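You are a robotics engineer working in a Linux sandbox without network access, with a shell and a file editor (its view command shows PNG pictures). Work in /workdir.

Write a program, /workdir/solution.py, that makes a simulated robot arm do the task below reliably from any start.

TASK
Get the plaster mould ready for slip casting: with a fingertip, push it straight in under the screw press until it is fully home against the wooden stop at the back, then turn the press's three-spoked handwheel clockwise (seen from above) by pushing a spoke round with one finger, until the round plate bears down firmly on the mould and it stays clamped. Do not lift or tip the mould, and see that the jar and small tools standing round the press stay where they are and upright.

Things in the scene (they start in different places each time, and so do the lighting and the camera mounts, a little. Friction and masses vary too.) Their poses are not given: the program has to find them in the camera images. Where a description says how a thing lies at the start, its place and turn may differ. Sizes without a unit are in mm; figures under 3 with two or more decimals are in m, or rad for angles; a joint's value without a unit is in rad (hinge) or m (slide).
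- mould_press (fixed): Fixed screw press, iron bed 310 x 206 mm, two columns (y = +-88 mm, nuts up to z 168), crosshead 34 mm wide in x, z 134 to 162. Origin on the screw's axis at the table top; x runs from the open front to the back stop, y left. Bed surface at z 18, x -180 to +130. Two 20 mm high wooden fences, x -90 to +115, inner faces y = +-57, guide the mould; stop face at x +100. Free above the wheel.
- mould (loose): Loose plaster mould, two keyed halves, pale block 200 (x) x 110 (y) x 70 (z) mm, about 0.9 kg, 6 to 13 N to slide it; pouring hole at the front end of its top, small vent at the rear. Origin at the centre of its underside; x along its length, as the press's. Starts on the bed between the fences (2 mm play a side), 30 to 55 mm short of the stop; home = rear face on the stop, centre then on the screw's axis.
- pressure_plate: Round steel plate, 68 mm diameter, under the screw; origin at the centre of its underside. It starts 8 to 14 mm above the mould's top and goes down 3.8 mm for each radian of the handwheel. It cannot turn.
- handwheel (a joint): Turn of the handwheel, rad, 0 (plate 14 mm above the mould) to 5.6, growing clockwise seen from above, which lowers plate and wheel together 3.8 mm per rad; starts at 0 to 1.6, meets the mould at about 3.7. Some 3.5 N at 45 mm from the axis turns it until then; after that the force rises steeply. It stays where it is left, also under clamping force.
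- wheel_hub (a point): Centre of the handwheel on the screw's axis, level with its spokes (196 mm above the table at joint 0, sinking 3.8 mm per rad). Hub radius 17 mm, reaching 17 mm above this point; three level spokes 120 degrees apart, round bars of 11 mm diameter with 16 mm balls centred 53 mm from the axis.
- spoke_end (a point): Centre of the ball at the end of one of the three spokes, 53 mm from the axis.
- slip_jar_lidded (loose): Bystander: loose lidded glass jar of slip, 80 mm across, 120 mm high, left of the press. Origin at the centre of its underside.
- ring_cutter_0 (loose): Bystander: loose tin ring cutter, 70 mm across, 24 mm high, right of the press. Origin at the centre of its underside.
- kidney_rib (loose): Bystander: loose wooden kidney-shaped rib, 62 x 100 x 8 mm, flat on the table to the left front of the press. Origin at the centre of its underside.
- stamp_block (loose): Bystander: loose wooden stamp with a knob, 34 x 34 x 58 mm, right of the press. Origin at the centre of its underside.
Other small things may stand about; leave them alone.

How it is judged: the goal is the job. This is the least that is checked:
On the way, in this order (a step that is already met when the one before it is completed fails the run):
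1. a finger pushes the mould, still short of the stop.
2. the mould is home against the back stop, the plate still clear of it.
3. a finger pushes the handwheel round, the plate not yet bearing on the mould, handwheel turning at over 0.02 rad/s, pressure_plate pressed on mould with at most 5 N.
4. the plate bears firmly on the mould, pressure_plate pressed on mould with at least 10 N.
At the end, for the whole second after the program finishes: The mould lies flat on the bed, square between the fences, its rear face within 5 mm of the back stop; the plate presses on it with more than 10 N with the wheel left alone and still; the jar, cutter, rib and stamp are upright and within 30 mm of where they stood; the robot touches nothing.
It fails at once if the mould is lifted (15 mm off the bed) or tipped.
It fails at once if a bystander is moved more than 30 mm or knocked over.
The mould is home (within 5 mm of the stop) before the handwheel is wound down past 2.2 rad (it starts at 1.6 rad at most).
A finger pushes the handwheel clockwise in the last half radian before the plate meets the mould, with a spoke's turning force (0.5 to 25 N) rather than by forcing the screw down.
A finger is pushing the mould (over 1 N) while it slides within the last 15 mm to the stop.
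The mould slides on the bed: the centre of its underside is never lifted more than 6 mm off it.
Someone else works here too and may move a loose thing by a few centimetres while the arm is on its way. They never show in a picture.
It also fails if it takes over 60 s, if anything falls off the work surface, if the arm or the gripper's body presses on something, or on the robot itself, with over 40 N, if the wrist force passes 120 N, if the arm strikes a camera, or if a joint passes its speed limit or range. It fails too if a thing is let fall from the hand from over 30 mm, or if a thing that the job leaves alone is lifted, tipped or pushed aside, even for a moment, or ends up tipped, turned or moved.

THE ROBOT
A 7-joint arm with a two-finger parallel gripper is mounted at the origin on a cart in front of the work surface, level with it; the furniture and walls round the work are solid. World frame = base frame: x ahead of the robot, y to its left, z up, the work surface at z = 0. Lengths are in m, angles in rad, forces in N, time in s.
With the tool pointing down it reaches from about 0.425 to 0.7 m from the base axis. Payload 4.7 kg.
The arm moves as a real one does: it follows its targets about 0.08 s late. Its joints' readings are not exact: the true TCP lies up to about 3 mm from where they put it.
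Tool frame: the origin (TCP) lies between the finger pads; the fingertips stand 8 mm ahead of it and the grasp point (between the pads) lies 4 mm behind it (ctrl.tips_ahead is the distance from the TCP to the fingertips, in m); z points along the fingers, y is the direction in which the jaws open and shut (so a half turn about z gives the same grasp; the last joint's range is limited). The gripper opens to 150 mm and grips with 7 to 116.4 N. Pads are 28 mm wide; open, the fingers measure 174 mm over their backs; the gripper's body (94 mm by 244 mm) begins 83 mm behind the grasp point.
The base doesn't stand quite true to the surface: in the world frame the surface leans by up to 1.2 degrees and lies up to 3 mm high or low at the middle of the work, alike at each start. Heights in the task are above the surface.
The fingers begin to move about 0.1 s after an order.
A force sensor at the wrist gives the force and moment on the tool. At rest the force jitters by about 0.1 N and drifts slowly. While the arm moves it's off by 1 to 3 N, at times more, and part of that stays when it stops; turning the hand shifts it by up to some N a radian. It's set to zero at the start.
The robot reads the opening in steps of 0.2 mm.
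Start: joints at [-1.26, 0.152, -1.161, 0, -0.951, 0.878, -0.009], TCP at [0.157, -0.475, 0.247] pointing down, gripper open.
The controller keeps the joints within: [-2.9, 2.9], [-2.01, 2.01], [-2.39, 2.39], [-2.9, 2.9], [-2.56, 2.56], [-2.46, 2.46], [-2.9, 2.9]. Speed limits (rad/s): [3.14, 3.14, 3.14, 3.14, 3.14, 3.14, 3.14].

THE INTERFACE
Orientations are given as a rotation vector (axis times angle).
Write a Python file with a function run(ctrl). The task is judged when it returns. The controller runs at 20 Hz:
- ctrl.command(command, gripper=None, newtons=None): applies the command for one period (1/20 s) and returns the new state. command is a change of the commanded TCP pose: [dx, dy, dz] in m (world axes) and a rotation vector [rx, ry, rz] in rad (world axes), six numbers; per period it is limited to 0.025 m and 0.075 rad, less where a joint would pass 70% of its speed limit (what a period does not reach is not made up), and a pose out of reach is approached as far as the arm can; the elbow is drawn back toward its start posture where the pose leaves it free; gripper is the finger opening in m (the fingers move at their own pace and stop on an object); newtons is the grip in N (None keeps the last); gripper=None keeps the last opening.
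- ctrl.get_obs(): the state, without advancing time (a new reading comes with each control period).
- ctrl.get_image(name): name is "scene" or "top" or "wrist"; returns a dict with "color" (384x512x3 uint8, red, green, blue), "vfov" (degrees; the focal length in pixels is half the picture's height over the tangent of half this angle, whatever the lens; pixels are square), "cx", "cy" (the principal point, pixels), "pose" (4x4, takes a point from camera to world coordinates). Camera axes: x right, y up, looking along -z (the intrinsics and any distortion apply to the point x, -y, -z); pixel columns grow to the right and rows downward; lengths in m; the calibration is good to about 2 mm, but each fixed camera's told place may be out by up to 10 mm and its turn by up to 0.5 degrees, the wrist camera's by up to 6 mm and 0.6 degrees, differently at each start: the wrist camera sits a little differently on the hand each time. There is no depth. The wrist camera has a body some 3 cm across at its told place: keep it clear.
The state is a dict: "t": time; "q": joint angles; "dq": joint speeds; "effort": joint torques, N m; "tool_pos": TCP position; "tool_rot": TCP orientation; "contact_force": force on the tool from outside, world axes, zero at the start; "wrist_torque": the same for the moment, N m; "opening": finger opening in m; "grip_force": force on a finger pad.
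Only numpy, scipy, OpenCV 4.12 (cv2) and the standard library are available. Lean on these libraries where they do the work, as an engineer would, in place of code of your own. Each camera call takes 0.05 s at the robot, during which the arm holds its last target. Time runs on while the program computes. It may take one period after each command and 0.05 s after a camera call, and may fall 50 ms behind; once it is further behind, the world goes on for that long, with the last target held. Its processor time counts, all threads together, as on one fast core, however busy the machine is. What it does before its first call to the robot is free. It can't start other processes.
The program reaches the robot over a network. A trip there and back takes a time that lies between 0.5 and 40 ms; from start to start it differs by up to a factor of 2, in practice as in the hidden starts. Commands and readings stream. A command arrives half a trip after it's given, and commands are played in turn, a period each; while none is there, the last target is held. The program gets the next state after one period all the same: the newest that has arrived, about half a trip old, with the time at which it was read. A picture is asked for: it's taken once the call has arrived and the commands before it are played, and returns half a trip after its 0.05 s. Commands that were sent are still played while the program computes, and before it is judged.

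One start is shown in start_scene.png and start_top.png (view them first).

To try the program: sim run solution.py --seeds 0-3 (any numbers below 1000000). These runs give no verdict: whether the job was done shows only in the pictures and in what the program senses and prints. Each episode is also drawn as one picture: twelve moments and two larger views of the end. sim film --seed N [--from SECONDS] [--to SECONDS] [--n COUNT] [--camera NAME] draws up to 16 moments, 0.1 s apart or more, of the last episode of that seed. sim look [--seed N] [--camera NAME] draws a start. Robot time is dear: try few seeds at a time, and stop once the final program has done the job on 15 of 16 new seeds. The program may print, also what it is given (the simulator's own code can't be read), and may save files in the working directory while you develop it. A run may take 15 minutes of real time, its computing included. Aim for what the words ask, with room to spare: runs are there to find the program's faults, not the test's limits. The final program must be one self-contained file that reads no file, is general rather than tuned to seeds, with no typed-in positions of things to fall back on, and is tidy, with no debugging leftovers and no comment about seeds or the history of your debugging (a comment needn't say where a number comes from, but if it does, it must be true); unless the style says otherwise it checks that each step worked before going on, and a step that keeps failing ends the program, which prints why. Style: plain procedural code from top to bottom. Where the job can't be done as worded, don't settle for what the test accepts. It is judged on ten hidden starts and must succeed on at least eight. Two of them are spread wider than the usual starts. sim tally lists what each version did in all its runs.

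View /workdir/start_scene.png

View /workdir/start_top.png

```bash
cd /workdir; ls -la; sim --help; sim run --help; sim look --help; sim film --help; nproc; python3 -c "import matplotlib; print(1)"
```

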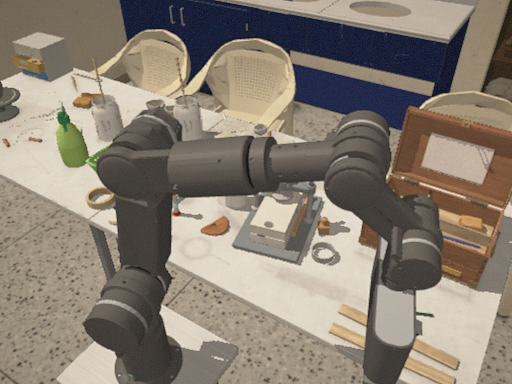

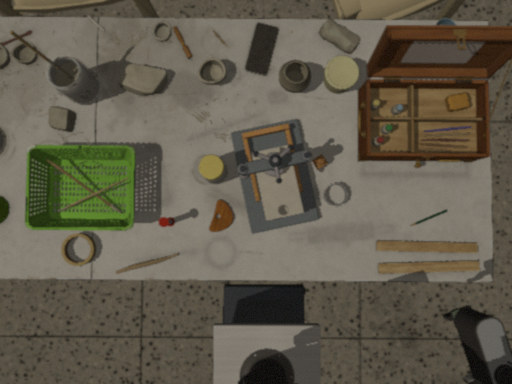

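```text
total 640
drwxr-xr-x  3 agent agent   4096 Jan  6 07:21 .
drwxr-xr-x 23 root  root    4096 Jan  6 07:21 ..
drwxr-xr-x  2 agent agent   4096 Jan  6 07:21 pics
-rw-r--r--  1 agent agent 348144 Jan  1  1970 start_scene.png
-rw-r--r--  1 agent agent 291408 Jan  1  1970 start_top.png
usage: sim [-h] {run,look,film,tally} ...

positional arguments:
  {run,look,film,tally}

options:
  -h, --help            show this help message and exit
usage: sim run [-h] [--seeds SEEDS] [--film] program

positional arguments:
  program

options:
  -h, --help     show this help message and exit
  --seeds SEEDS
  --film
usage: sim look [-h] [--seed SEED] [--camera CAMERA]

options:
  -h, --help       show this help message and exit
  --seed SEED
  --camera CAMERA
usage: sim film [-h] [--seed SEED] [--from START] [--to STOP] [--n N]
                [--camera CAMERA]

options:
  -h, --help       show this help message and exit
  --seed SEED
  --from START
  --to STOP
  --n N
  --camera CAMERA
4
Traceback (most recent call last):
  File "<string>", line 1, in <module>
    import matplotlib; print(1)
    ^^^^^^^^^^^^^^^^^
ModuleNotFoundError: No module named 'matplotlib'
```

```bash
cd /workdir; for s in 1 2 3 4 5 6; do sim look --seed $s --camera top; done; sim look --seed 1 --camera wrist; ls pics; python3 -V; python3 -c "import scipy,cv2;print(scipy.__version__,cv2.__version__)"
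```

```text
picture: /workdir/pics/look_1.png
picture: /workdir/pics/look_2.png
picture: /workdir/pics/look_3.png
picture: /workdir/pics/look_4.png
picture: /workdir/pics/look_5.png
picture: /workdir/pics/look_6.png
picture: /workdir/pics/look_7.png
look_1.png
look_2.png
look_3.png
look_4.png
look_5.png
look_6.png
look_7.png
Python 3.13.15
1.16.1 4.12.0
```

```bash
cd /workdir; python3 -c "
import cv2,numpy as np
im=[cv2.imread(f'pics/look_{i}.png') for i in range(1,7)]
print(im[0].shape)
cv2.imwrite('m.png',np.vstack([np.hstack(im[:3]),np.hstack(im[3:])]))
"
```

View /workdir/m.png

View /workdir/pics/look_7.png

```text
(384, 512, 3)
```

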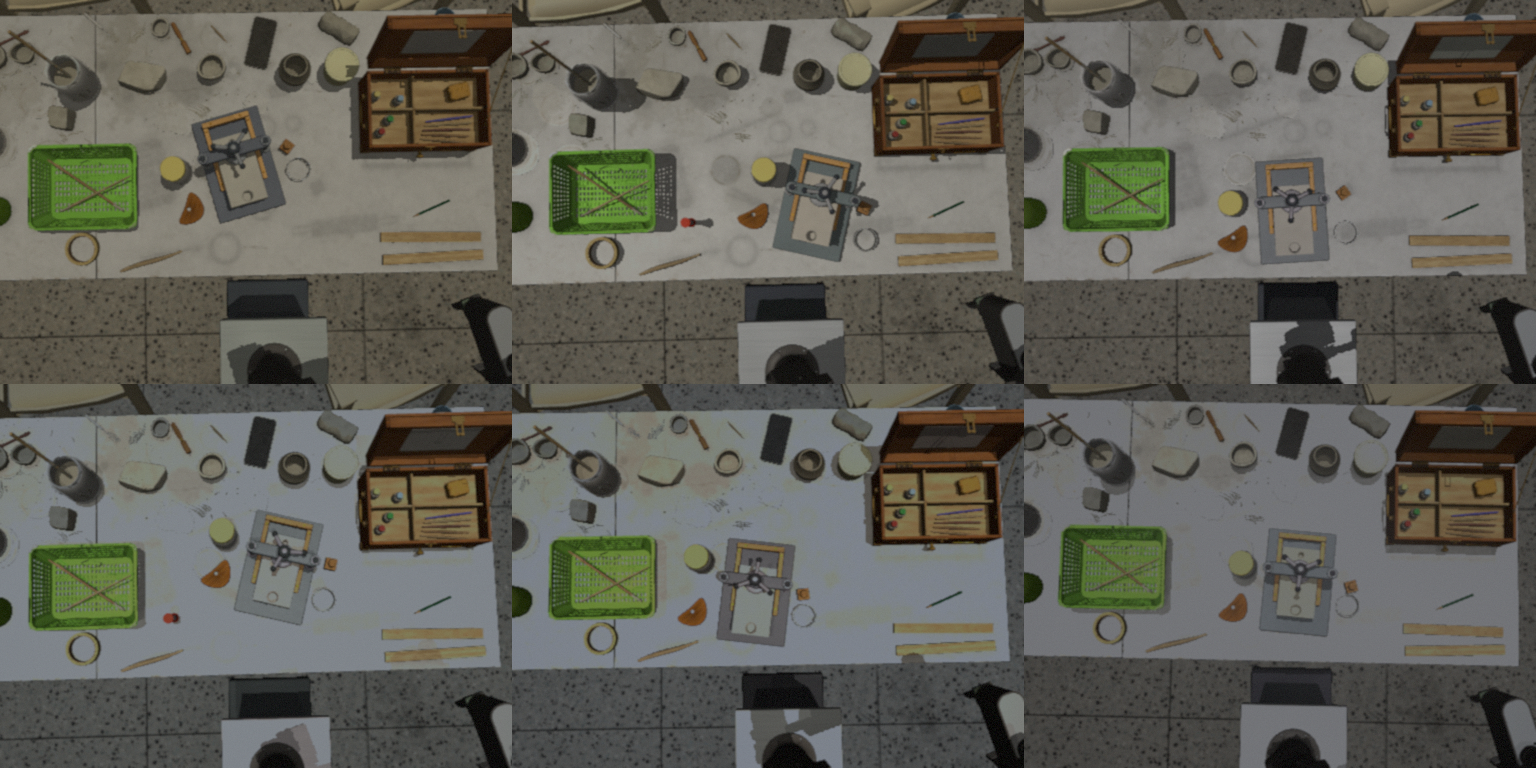

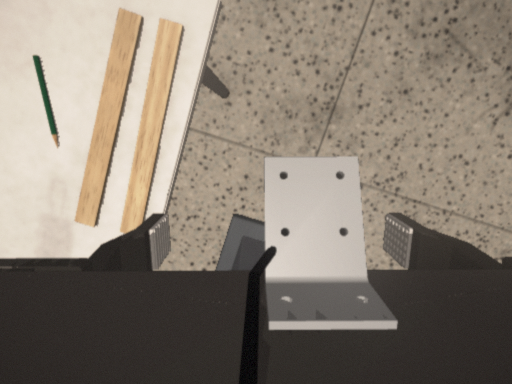

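```bash
cd /workdir; mkdir -p d; cat > probe.py <<'E'
import numpy as np, cv2, pickle
from scipy.spatial.transform import Rotation as R
np.set_printoptions(precision=4,suppress=True)
def run(ctrl):
    o=ctrl.get_obs(); print(o); print(ctrl.tips_ahead, [a for a in dir(ctrl) if a[0]!='_'])
    T=np.eye(4);T[:3,:3]=R.from_rotvec(o['tool_rot']).as_matrix();T[:3,3]=o['tool_pos']
    print(T)
    for n in ['scene','top','wrist']:
        im=ctrl.get_image(n); print(n,{k:v for k,v in im.items() if k!='color'})
    print(np.linalg.inv(T)@im['pose'])
E
sim run probe.py --seeds 1
```

```text
seed 1: ran (1.53 s)
  peaks (forces smoothed over 0.04 s; joint_speed as a share of its limit): {'wrist_N': 0.27, 'joint_speed': 0.0}
  printed:
    {'t': 0.0, 'q': array([-1.2658,  0.1584, -1.1609,  0.0044, -0.9561,  0.8784, -0.0093]), 'dq': array([-0.0016, -0.0001,  0.0059,  0.0039,  0.0013,  0.0028,  0.0015]), 'effort': array([  0.39  , -28.8571,  34.6545,  -0.8246,   2.83  ,   0.1639,
             0.0225]), 'tool_pos': array([ 0.1557, -0.4727,  0.2426]), 'tool_rot': array([-1.8406, -2.5368, -0.0168]), 'contact_force': array([0., 0., 0.]), 'wrist_torque': array([ 0.0043, -0.0097,  0.0029]), 'grip_force': 0.0, 'opening': 0.149974}
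    0.008 ['MotionError', 'command', 'get_image', 'get_obs', 'tips_ahead']
    [[-0.3102  0.9507  0.0004  0.1557]
     [ 0.9506  0.3102  0.013  -0.4727]
     [ 0.0122  0.0044 -0.9999  0.2426]
     [ 0.      0.      0.      1.    ]]
    scene {'vfov': 45.04037009939137, 'cx': 251.00992745957427, 'cy': 194.13377772735194, 'pose': array([[ 0.5509,  0.5231, -0.6503, -0.3461],
           [-0.8346,  0.3415, -0.4323, -0.5489],
           [-0.0041,  0.7809,  0.6247,  1.0048],
           [ 0.    ,  0.    ,  0.    ,  1.    ]])}
    top {'vfov': 43.51643828241492, 'cx': 259.07059514539094, 'cy': 190.70622007288313, 'pose': array([[-0.0191,  0.9993, -0.0325,  0.4783],
           [-0.9998, -0.0187,  0.0119,  0.0642],
           [ 0.0113,  0.0327,  0.9994,  1.4381],
           [ 0.    ,  0.    ,  0.    ,  1.    ]])}
    wrist {'vfov': 65.02843092918539, 'cx': 252.25652597763124, 'cy': 193.04153964152704, 'pose': array([[-0.9505,  0.303 ,  0.0685,  0.1977],
           [-0.3107, -0.9248, -0.2197, -0.5354],
           [-0.0032, -0.2302,  0.9731,  0.435 ],
           [ 0.    ,  0.    ,  0.    ,  1.    ]])}
    [[-0.0005 -0.9759 -0.2183 -0.0703]
     [-1.      0.0002  0.0012  0.0214]
     [-0.0012  0.2183 -0.9759 -0.1932]
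     [ 0.      0.      0.      1.    ]]
1 run
```

```bash
cd /workdir; python3 -c "
import cv2,numpy as np
im=[cv2.resize(cv2.imread(f'pics/look_{i}.png')[95:275,180:360],None,fx=3,fy=3,interpolation=cv2.INTER_CUBIC) for i in range(1,7)]
cv2.imwrite('m.png',np.clip(np.vstack([np.hstack(im[:3]),np.hstack(im[3:])])*1.5,0,255).astype('uint8'))
"
```

View /workdir/m.png

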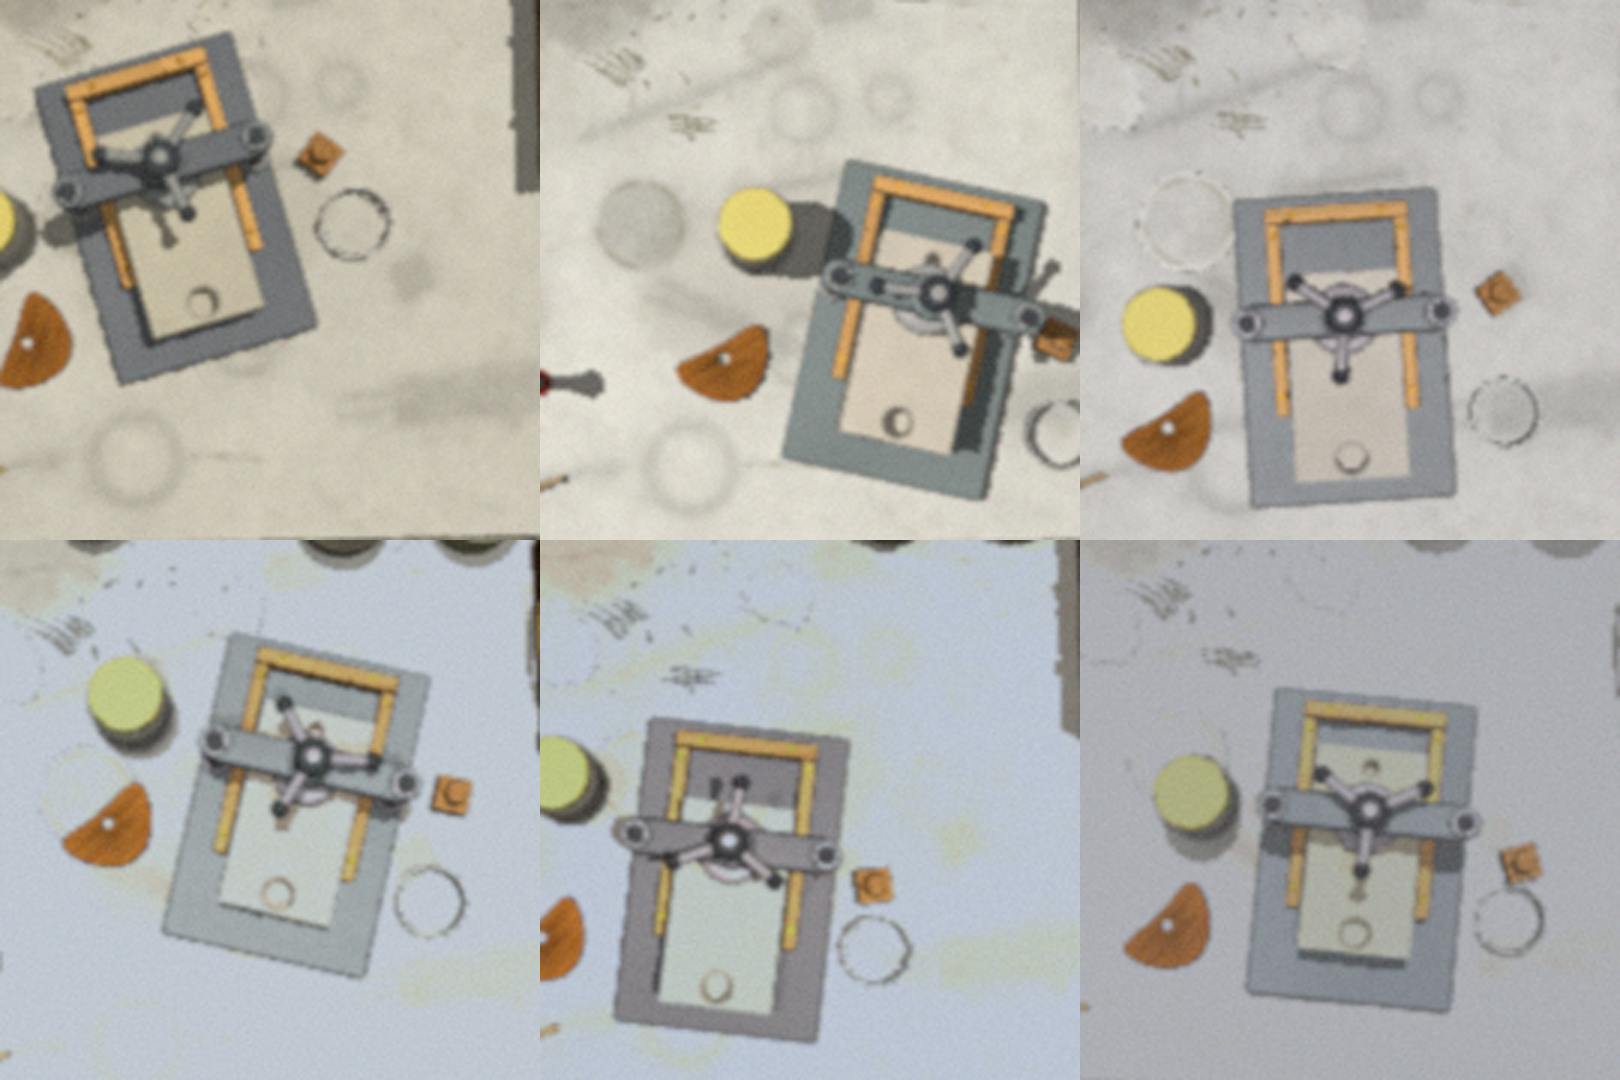

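```bash
cd /workdir; cat > lib.py <<'E'
import numpy as np, cv2, pickle
from scipy.spatial.transform import Rotation as R
np.set_printoptions(precision=4,suppress=True,linewidth=160)
def project(im,P,pose=None):
    T=im['pose'] if pose is None else pose
    c=(P-T[:3,3])@T[:3,:3]
    f=im['color'].shape[0]/2/np.tan(np.radians(im['vfov'])/2)
    return np.stack([im['cx']+f*c[...,0]/-c[...,2], im['cy']-f*c[...,1]/-c[...,2]],-1)
def coarse(im):
    s=0.002
    X,Y=np.meshgrid(np.arange(0.15,1.0,s),np.arange(-0.5,0.5,s),indexing='ij')
    uv=project(im,np.dstack([X,Y,np.full_like(X,0.038)])).astype('f4')
    c=cv2.remap(im['color'],uv,None,cv2.INTER_LINEAR,borderMode=cv2.BORDER_REPLICATE).astype('f4')+8
    w=np.log(c[...,0]/c[...,2])
    w=np.clip(w-np.median(w),0,0.6)
    g=np.arange(-80,81)*s
    a,b=np.meshgrid(g,g,indexing='ij')
    best=[]
    for yaw in np.radians(np.arange(-60,61,3)):
        x=np.cos(yaw)*a+np.sin(yaw)*b; y=abs(-np.sin(yaw)*a+np.cos(yaw)*b)
        t=((y>.057)&(y<.071)&(x>-.09)&(x<.115)&(abs(x)>.02))|((y<.071)&(x>.1)&(x<.118))
        r=cv2.matchTemplate(w,cv2.GaussianBlur(t.astype('f4'),(0,0),1.2),cv2.TM_CCOEFF_NORMED)
        i,j=np.unravel_index(r.argmax(),r.shape)
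        best.append((r[i,j],X[i+80,j+80],Y[i+80,j+80],yaw))
    return max(best)
E
cat > t0.py <<'E'
from lib import *
import time
for i in range(1,7):
    im=dict(vfov=43.516,cx=259.07,cy=190.7,pose=np.array([[-0.0191,0.9993,-0.0325,0.4783],[-0.9998,-0.0187,0.0119,0.0642],[0.0113,0.0327,0.9994,1.4381],[0,0,0,1]]),color=cv2.imread(f'pics/look_{i}.png')[...,::-1].copy())
    t=time.process_time();print(np.array(coarse(im)),time.process_time()-t)
E
python3 t0.py
cat lib.py > probe.py; cat >> probe.py <<'E'
def down(yaw,tilt=0): return R.from_euler('z',yaw)*R.from_euler('y',np.pi-tilt)
def run(ctrl):
    log=[];ims=[]
    top=ctrl.get_image('top'); sc,px,py,yaw=coarse(top); print(sc,px,py,yaw)
    o=ctrl.get_obs(); S=dict(p=o['tool_pos'].copy(),r=R.from_rotvec(o['tool_rot']))
    def go(p,r,v=0.3,w=1.0,g=None):
        p=np.array(p);d=p-S['p'];rv=(r*S['r'].inv()).as_rotvec()
        n=int(max(np.linalg.norm(d)/v,np.linalg.norm(rv)/w)*20*1.5)+2
        s=np.linspace(0,1,n+1);s=s*s*(3-2*s)
        for ds in np.diff(s): log.append(ctrl.command(np.r_[d*ds,rv*ds],gripper=g))
        for k in range(6): o=ctrl.command(np.zeros(6));log.append(o)
        S['p']=p;S['r']=r
        print(o['t'],p,o['tool_pos']-p,(R.from_rotvec(o['tool_rot'])*r.inv()).as_rotvec(),o['q'],o['contact_force'])
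    def snap(n='wrist'):
        im=ctrl.get_image(n); im['obs']=ctrl.get_obs(); im['name']=n; ims.append(im)
    go([0.42,-0.28,0.36],down(-0.6))
    c=np.array([px,py,0])
    def P(x,y,z): return c+R.from_euler('z',yaw).apply([x,y,z])
    go(P(-0.08,0,0.33),down(yaw));snap()
    go(P(-0.08,0,0.26),down(yaw),g=0.0);snap();snap('scene')
    go(P(-0.08,0,0.26),down(yaw));snap()
    go(P(0,-0.06,0.28),down(yaw+1.4));snap();snap('scene')
    go(P(0.0,-0.04,0.28),down(yaw+2.4));snap()
    go(P(-0.08,0,0.28),down(yaw));
    go(P(0,0.06,0.28),down(yaw-1.4));snap()
    go(P(0.0,0.04,0.28),down(yaw-2.4));snap()
    go(P(-0.08,0,0.28),down(yaw));
    go(P(-0.20,0,0.22),down(yaw,0.35));snap();snap('scene')
    go([0.36,0,0.15],down(0,0.35));snap()
    go([0.30,0,0.12],down(0,0.2));snap();snap('scene')
    pickle.dump((top,ims,log),open('d/probe.pk','wb'))
E
sim run probe.py --seeds 1
```

```text
[0.7109 0.628  0.114  0.2618] 0.33627268899999985
[ 0.6779  0.504  -0.092  -0.2094] 0.274202818
[0.6968 0.488  0.024  0.0524] 0.29556172999999974
[ 0.7324  0.57   -0.016  -0.2618] 0.2764165430000003
[ 0.7463  0.498   0.092  -0.1571] 0.3142005170000002
[ 0.7107  0.526   0.002  -0.1047] 0.2640972289999999
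seed 1: ran (27.6 s, 0.09 s of it while the program computed)
  peaks (forces smoothed over 0.04 s; joint_speed as a share of its limit): {'wrist_N': 4.26, 'joint_speed': 0.55}
  printed:
    0.71030843 0.6280000000000004 0.11400000000000055 0.2617993877991494
    2.2583 [ 0.42 -0.28  0.36] [ 0.0014 -0.0007  0.0042] [-0.0099 -0.0068  0.0075] [-0.5927  0.2277 -0.8067 -0.0051 -0.9475  1.1484 -0.0028] [0.9877 1.1805 0.0696]
    4.6083 [0.5507 0.0933 0.33  ] [ 0.0013 -0.0023  0.0039] [-0.0013 -0.0127  0.0059] [ 0.1577  0.3539 -0.7403 -0.0036 -0.8733  1.1618 -0.1117] [0.497  1.0436 0.0432]
    5.4417 [0.5507 0.0933 0.26  ] [ 0.0034 -0.0036  0.0048] [-0.0011 -0.0153  0.0011] [ 0.155   0.311  -0.9487 -0.0036 -0.8758  0.9911 -0.1089] [0.4584 0.9704 0.1115]
    6.0 [0.5507 0.0933 0.26  ] [ 0.0015 -0.0019  0.0039] [-0.0014 -0.013   0.0043] [ 0.1585  0.309  -0.9524 -0.0036 -0.8788  0.9888 -0.1087] [-0.0341  0.8588  0.1726]
    8.525 [0.6435 0.056  0.28  ] [ 0.0008 -0.0016  0.0036] [ 0.0126 -0.0025  0.0051] [ 0.0687  0.6115 -0.5388  0.0136 -0.7307  1.2572 -1.5926] [-0.7025  1.3912 -0.1447]
    10.5833 [0.6384 0.0754 0.28  ] [ 0.0018 -0.0016  0.0042] [0.0117 0.0076 0.0042] [ 0.0991  0.6135 -0.5382  0.0136 -0.7158  1.2806 -2.5613] [-0.6387  0.933  -0.048 ]
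    14.6667 [0.5507 0.0933 0.28  ] [ 0.0016 -0.0018  0.0038] [-0.0012 -0.0129  0.0014] [ 0.1584  0.3154 -0.9029 -0.0034 -0.867   1.0438 -0.1059] [ 0.5539  1.1527 -0.0141]
    17.1667 [0.6125 0.172  0.28  ] [ 0.0009 -0.002   0.0037] [-0.0131 -0.0003  0.0041] [ 0.2718  0.5824 -0.5767 -0.0139 -0.746   1.2396  1.4003] [0.2086 0.1863 0.0184]
    19.1 [0.6176 0.1526 0.28  ] [ 0.0016 -0.0017  0.0039] [-0.0088  0.0095  0.0047] [ 0.2363  0.5944 -0.5628 -0.007  -0.7302  1.2655  2.3669] [-0.2763  0.1468 -0.0745]
    23.1833 [0.5507 0.0933 0.28  ] [ 0.0016 -0.0018  0.0039] [-0.0012 -0.0131  0.0072] [ 0.1584  0.3157 -0.9021 -0.0034 -0.8677  1.0433 -0.1118] [0.4195 1.2711 0.1832]
    24.2333 [0.4348 0.0622 0.22  ] [ 0.0009 -0.0019  0.0054] [-0.0022 -0.0154  0.0025] [ 0.0585 -0.4034 -1.7613  0.0679 -0.9541  0.4714 -0.2046] [0.0739 1.0295 0.4652]
    25.35 [0.36 0.   0.15] [ 0.0022 -0.0016  0.0039] [-0.0039 -0.0133  0.0015] [-0.0237 -0.6498 -2.0627  0.0054 -1.0131  0.3523 -0.0261] [0.3635 1.039  0.2174]
    26.1333 [0.3  0.   0.12] [ 0.0019 -0.0022  0.0039] [-0.0053 -0.0134  0.0023] [-0.0226 -0.6592 -2.0903  0.0001 -1.0837  0.4134 -0.0255] [0.4939 0.7429 0.3189]
seed 1 drawn, picture: /workdir/pics/film_2_1.png
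1 run
```

```bash
cd /workdir; python3 -c "
from lib import *
top,ims,log=pickle.load(open('d/probe.pk','rb'))
im=[i['color'][...,::-1] for i in ims]
print(len(im))
im+= [im[0]*0]*(15-len(im))
cv2.imwrite('m.png',np.vstack([np.hstack(im[i:i+3]) for i in range(0,15,3)]))
for o in log[:12]: print(o['t'],o['tool_pos'],o['tool_rot'],o['q'])
"
```

View /workdir/m.png

View /workdir/pics/film_2_1.png

```text
14
0.2083 [ 0.1557 -0.4728  0.2427] [-1.8407 -2.537  -0.0166] [-1.2658  0.1584 -1.1607  0.0044 -0.9561  0.8784 -0.0093]
0.2583 [ 0.1557 -0.4728  0.2427] [-1.8407 -2.5371 -0.0166] [-1.2657  0.1584 -1.1607  0.0044 -0.9561  0.8784 -0.0093]
0.3083 [ 0.1563 -0.4726  0.2427] [-1.8391 -2.5381 -0.0163] [-1.2644  0.1584 -1.1606  0.0042 -0.9561  0.8785 -0.0093]
0.3583 [ 0.1587 -0.472   0.243 ] [-1.8336 -2.5436 -0.015 ] [-1.2596  0.1573 -1.1611  0.0043 -0.9562  0.8775 -0.0093]
0.4083 [ 0.1625 -0.471   0.2449] [-1.8257 -2.5538 -0.0108] [-1.2517  0.1537 -1.1609  0.0043 -0.9561  0.8768 -0.0093]
0.4583 [ 0.1672 -0.4696  0.2477] [1.8121 2.5639 0.0044] [-1.241   0.1485 -1.1605  0.0035 -0.9561  0.8765 -0.0096]
0.5083 [ 0.1723 -0.466   0.2508] [1.7946 2.5752 0.0018] [-1.2282  0.1428 -1.1595  0.0027 -0.958   0.8796 -0.0102]
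0.5583 [ 0.1782 -0.4609  0.2541] [1.7749 2.5895 0.0014] [-1.213   0.1367 -1.1584  0.0021 -0.9612  0.8841 -0.0107]
0.6083 [ 0.1852 -0.4558  0.2576] [1.7521 2.6043 0.0005] [-1.1959  0.1306 -1.1567  0.0019 -0.9644  0.8879 -0.011 ]
0.6583 [ 0.1928 -0.4503  0.2611] [ 1.7272  2.62   -0.0004] [-1.1773  0.1249 -1.1543  0.0018 -0.9675  0.8919 -0.0111]
0.7083 [ 0.201  -0.4444  0.2648] [ 1.7002  2.6369 -0.0009] [-1.1571  0.1196 -1.1511  0.0018 -0.9708  0.8964 -0.0111]
0.7583 [ 0.2098 -0.438   0.2687] [ 1.6711  2.655  -0.0014] [-1.1352  0.1147 -1.1471  0.0017 -0.974   0.9016 -0.0111]
```

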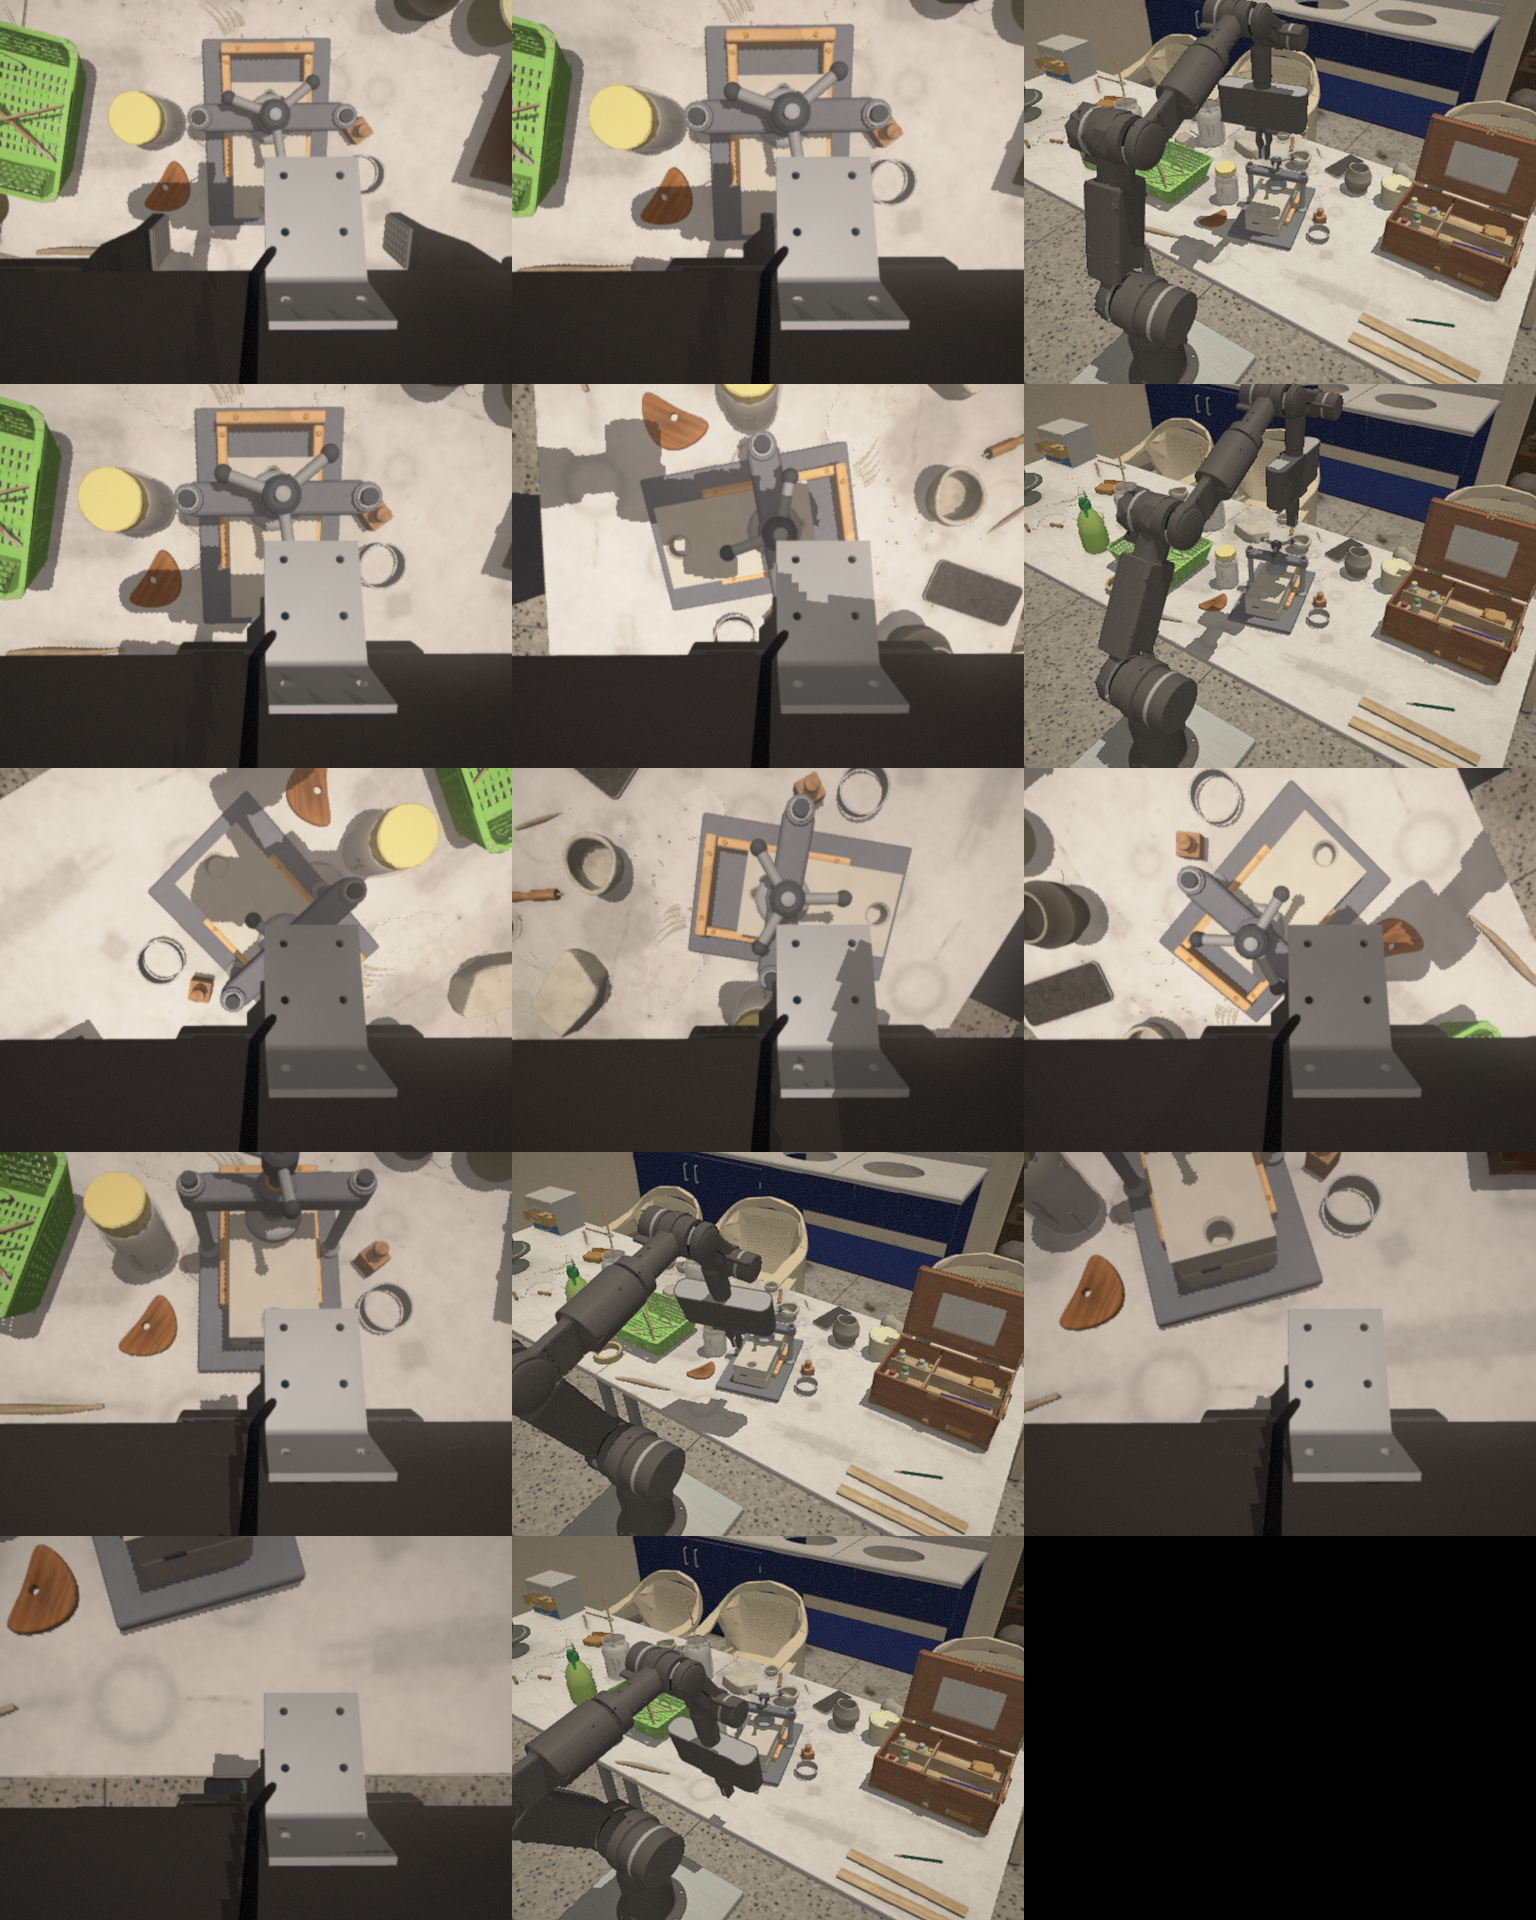

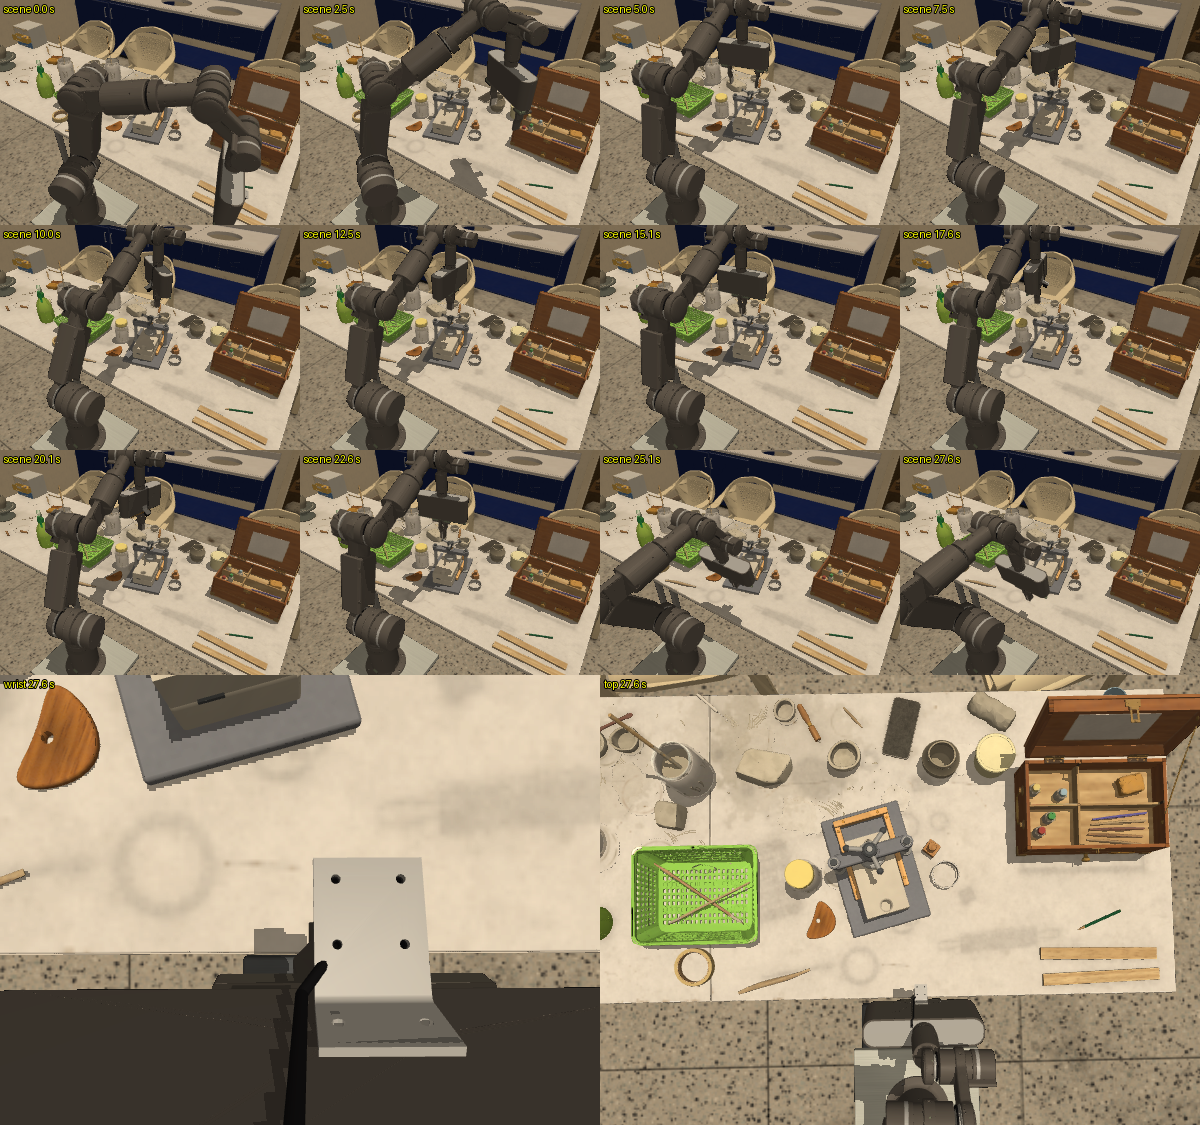

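```bash
cd /workdir; cat > t1.py <<'E'
from lib import *
top,ims,log=pickle.load(open('d/probe.pk','rb'))
def z(im,x,y,w,h,f): return cv2.resize(im[y:y+h,x:x+w,::-1],None,fx=f,fy=f,interpolation=cv2.INTER_CUBIC)
g=lambda a:(255*(a/255)**0.6).astype('uint8')
a=g(z(ims[2]['color'],190,80,100,100,8));b=g(z(ims[5]['color'],220,70,100,100,8))
c=g(z(ims[0]['color'],60,180,160,100,5));d=z(ims[3]['color'],170,60,200,125,4)
cv2.imwrite('m.png',np.vstack([np.hstack([a,b]),np.hstack([c,d])]))
def T(o):
    M=np.eye(4);M[:3,:3]=R.from_rotvec(o['tool_rot']).as_matrix();M[:3,3]=o['tool_pos'];return M
for im in ims:
    if im['name']=='wrist': print((np.linalg.inv(T(im['obs']))@im['pose'])[:3].ravel())
from scipy.optimize import least_squares
Q=np.array([o['q'] for o in log]);Ts=np.array([T(o) for o in log])
def fk(p,Q):
    Rm=R.identity(len(Q));pos=np.zeros((len(Q),3))
    for i in range(7):
        pos=pos+Rm.apply(p[6*i:6*i+3]);ax=p[6*i+3:6*i+6];Rm=Rm*R.from_rotvec(Q[:,i:i+1]*ax/np.linalg.norm(ax))
    return pos+Rm.apply(p[42:45]),Rm*R.from_rotvec(p[45:48])
def res(p):
    a,b=fk(p,Q[::3]);return np.r_[(a-Ts[::3,:3,3]).ravel(),(b*R.from_matrix(Ts[::3,:3,:3]).inv()).as_rotvec().ravel(),1e-5*(p-p0)]
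p0=np.array([0,0,.2,0,0,1, 0,0,0,0,1,0, 0,0,.4,0,-1,0, 0,0,.2,0,0,1, 0,0,.2,0,-1,0, 0,0,.1,0,1,0, 0,0,.1,0,0,1, 0,0,.2,0,0,0.])
r=least_squares(res,p0);print(r.cost);print(r.x.reshape(-1,6));np.save('d/kin.npy',r.x)
E
python3 t1.py
```

View /workdir/m.png

```text
[-0.0015 -0.9758 -0.2187 -0.0703 -1.      0.0012  0.0015  0.0217 -0.0012  0.2187 -0.9758 -0.193 ]
[ 0.     -0.9759 -0.2181 -0.0705 -1.     -0.0003  0.0012  0.021  -0.0013  0.2181 -0.9759 -0.1933]
[-0.0004 -0.9759 -0.2184 -0.0703 -1.      0.0001  0.0013  0.0213 -0.0012  0.2184 -0.9759 -0.1931]
[-0.0004 -0.9758 -0.2184 -0.0703 -1.      0.0002  0.0011  0.0214 -0.001   0.2185 -0.9758 -0.1931]
[-0.     -0.9759 -0.2184 -0.0702 -1.     -0.0003  0.0011  0.0215 -0.0012  0.2184 -0.9759 -0.1931]
[-0.0003 -0.9758 -0.2185 -0.0703 -1.      0.      0.0014  0.0212 -0.0014  0.2185 -0.9758 -0.1931]
[-0.0006 -0.9759 -0.2182 -0.0702 -1.      0.0003  0.0012  0.0212 -0.0011  0.2182 -0.9759 -0.1931]
[-0.0004 -0.9758 -0.2186 -0.0702 -1.      0.0001  0.0012  0.0213 -0.0012  0.2186 -0.9758 -0.1931]
[-0.0003 -0.9759 -0.2183 -0.0704 -1.      0.0002  0.0009  0.0214 -0.0008  0.2183 -0.9759 -0.1931]
[-0.0001 -0.9762 -0.217  -0.0706 -1.     -0.0002  0.0013  0.0212 -0.0013  0.217  -0.9762 -0.1933]
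3.180454465902032e-13
[[ 0.      0.      0.2205 -0.     -0.      1.    ]
 [ 0.      0.0034  0.0205  0.      1.      0.    ]
 [-0.      0.0034  0.3416  0.     -1.     -0.    ]
 [-0.      0.0034  0.1862 -0.     -0.      1.    ]
 [ 0.     -0.0018  0.1862 -0.     -1.      0.    ]
 [ 0.     -0.0018  0.1148 -0.      1.     -0.    ]
 [-0.     -0.0018  0.127   0.     -0.      1.    ]
 [ 0.     -0.      0.227  -0.      0.      0.    ]]
```

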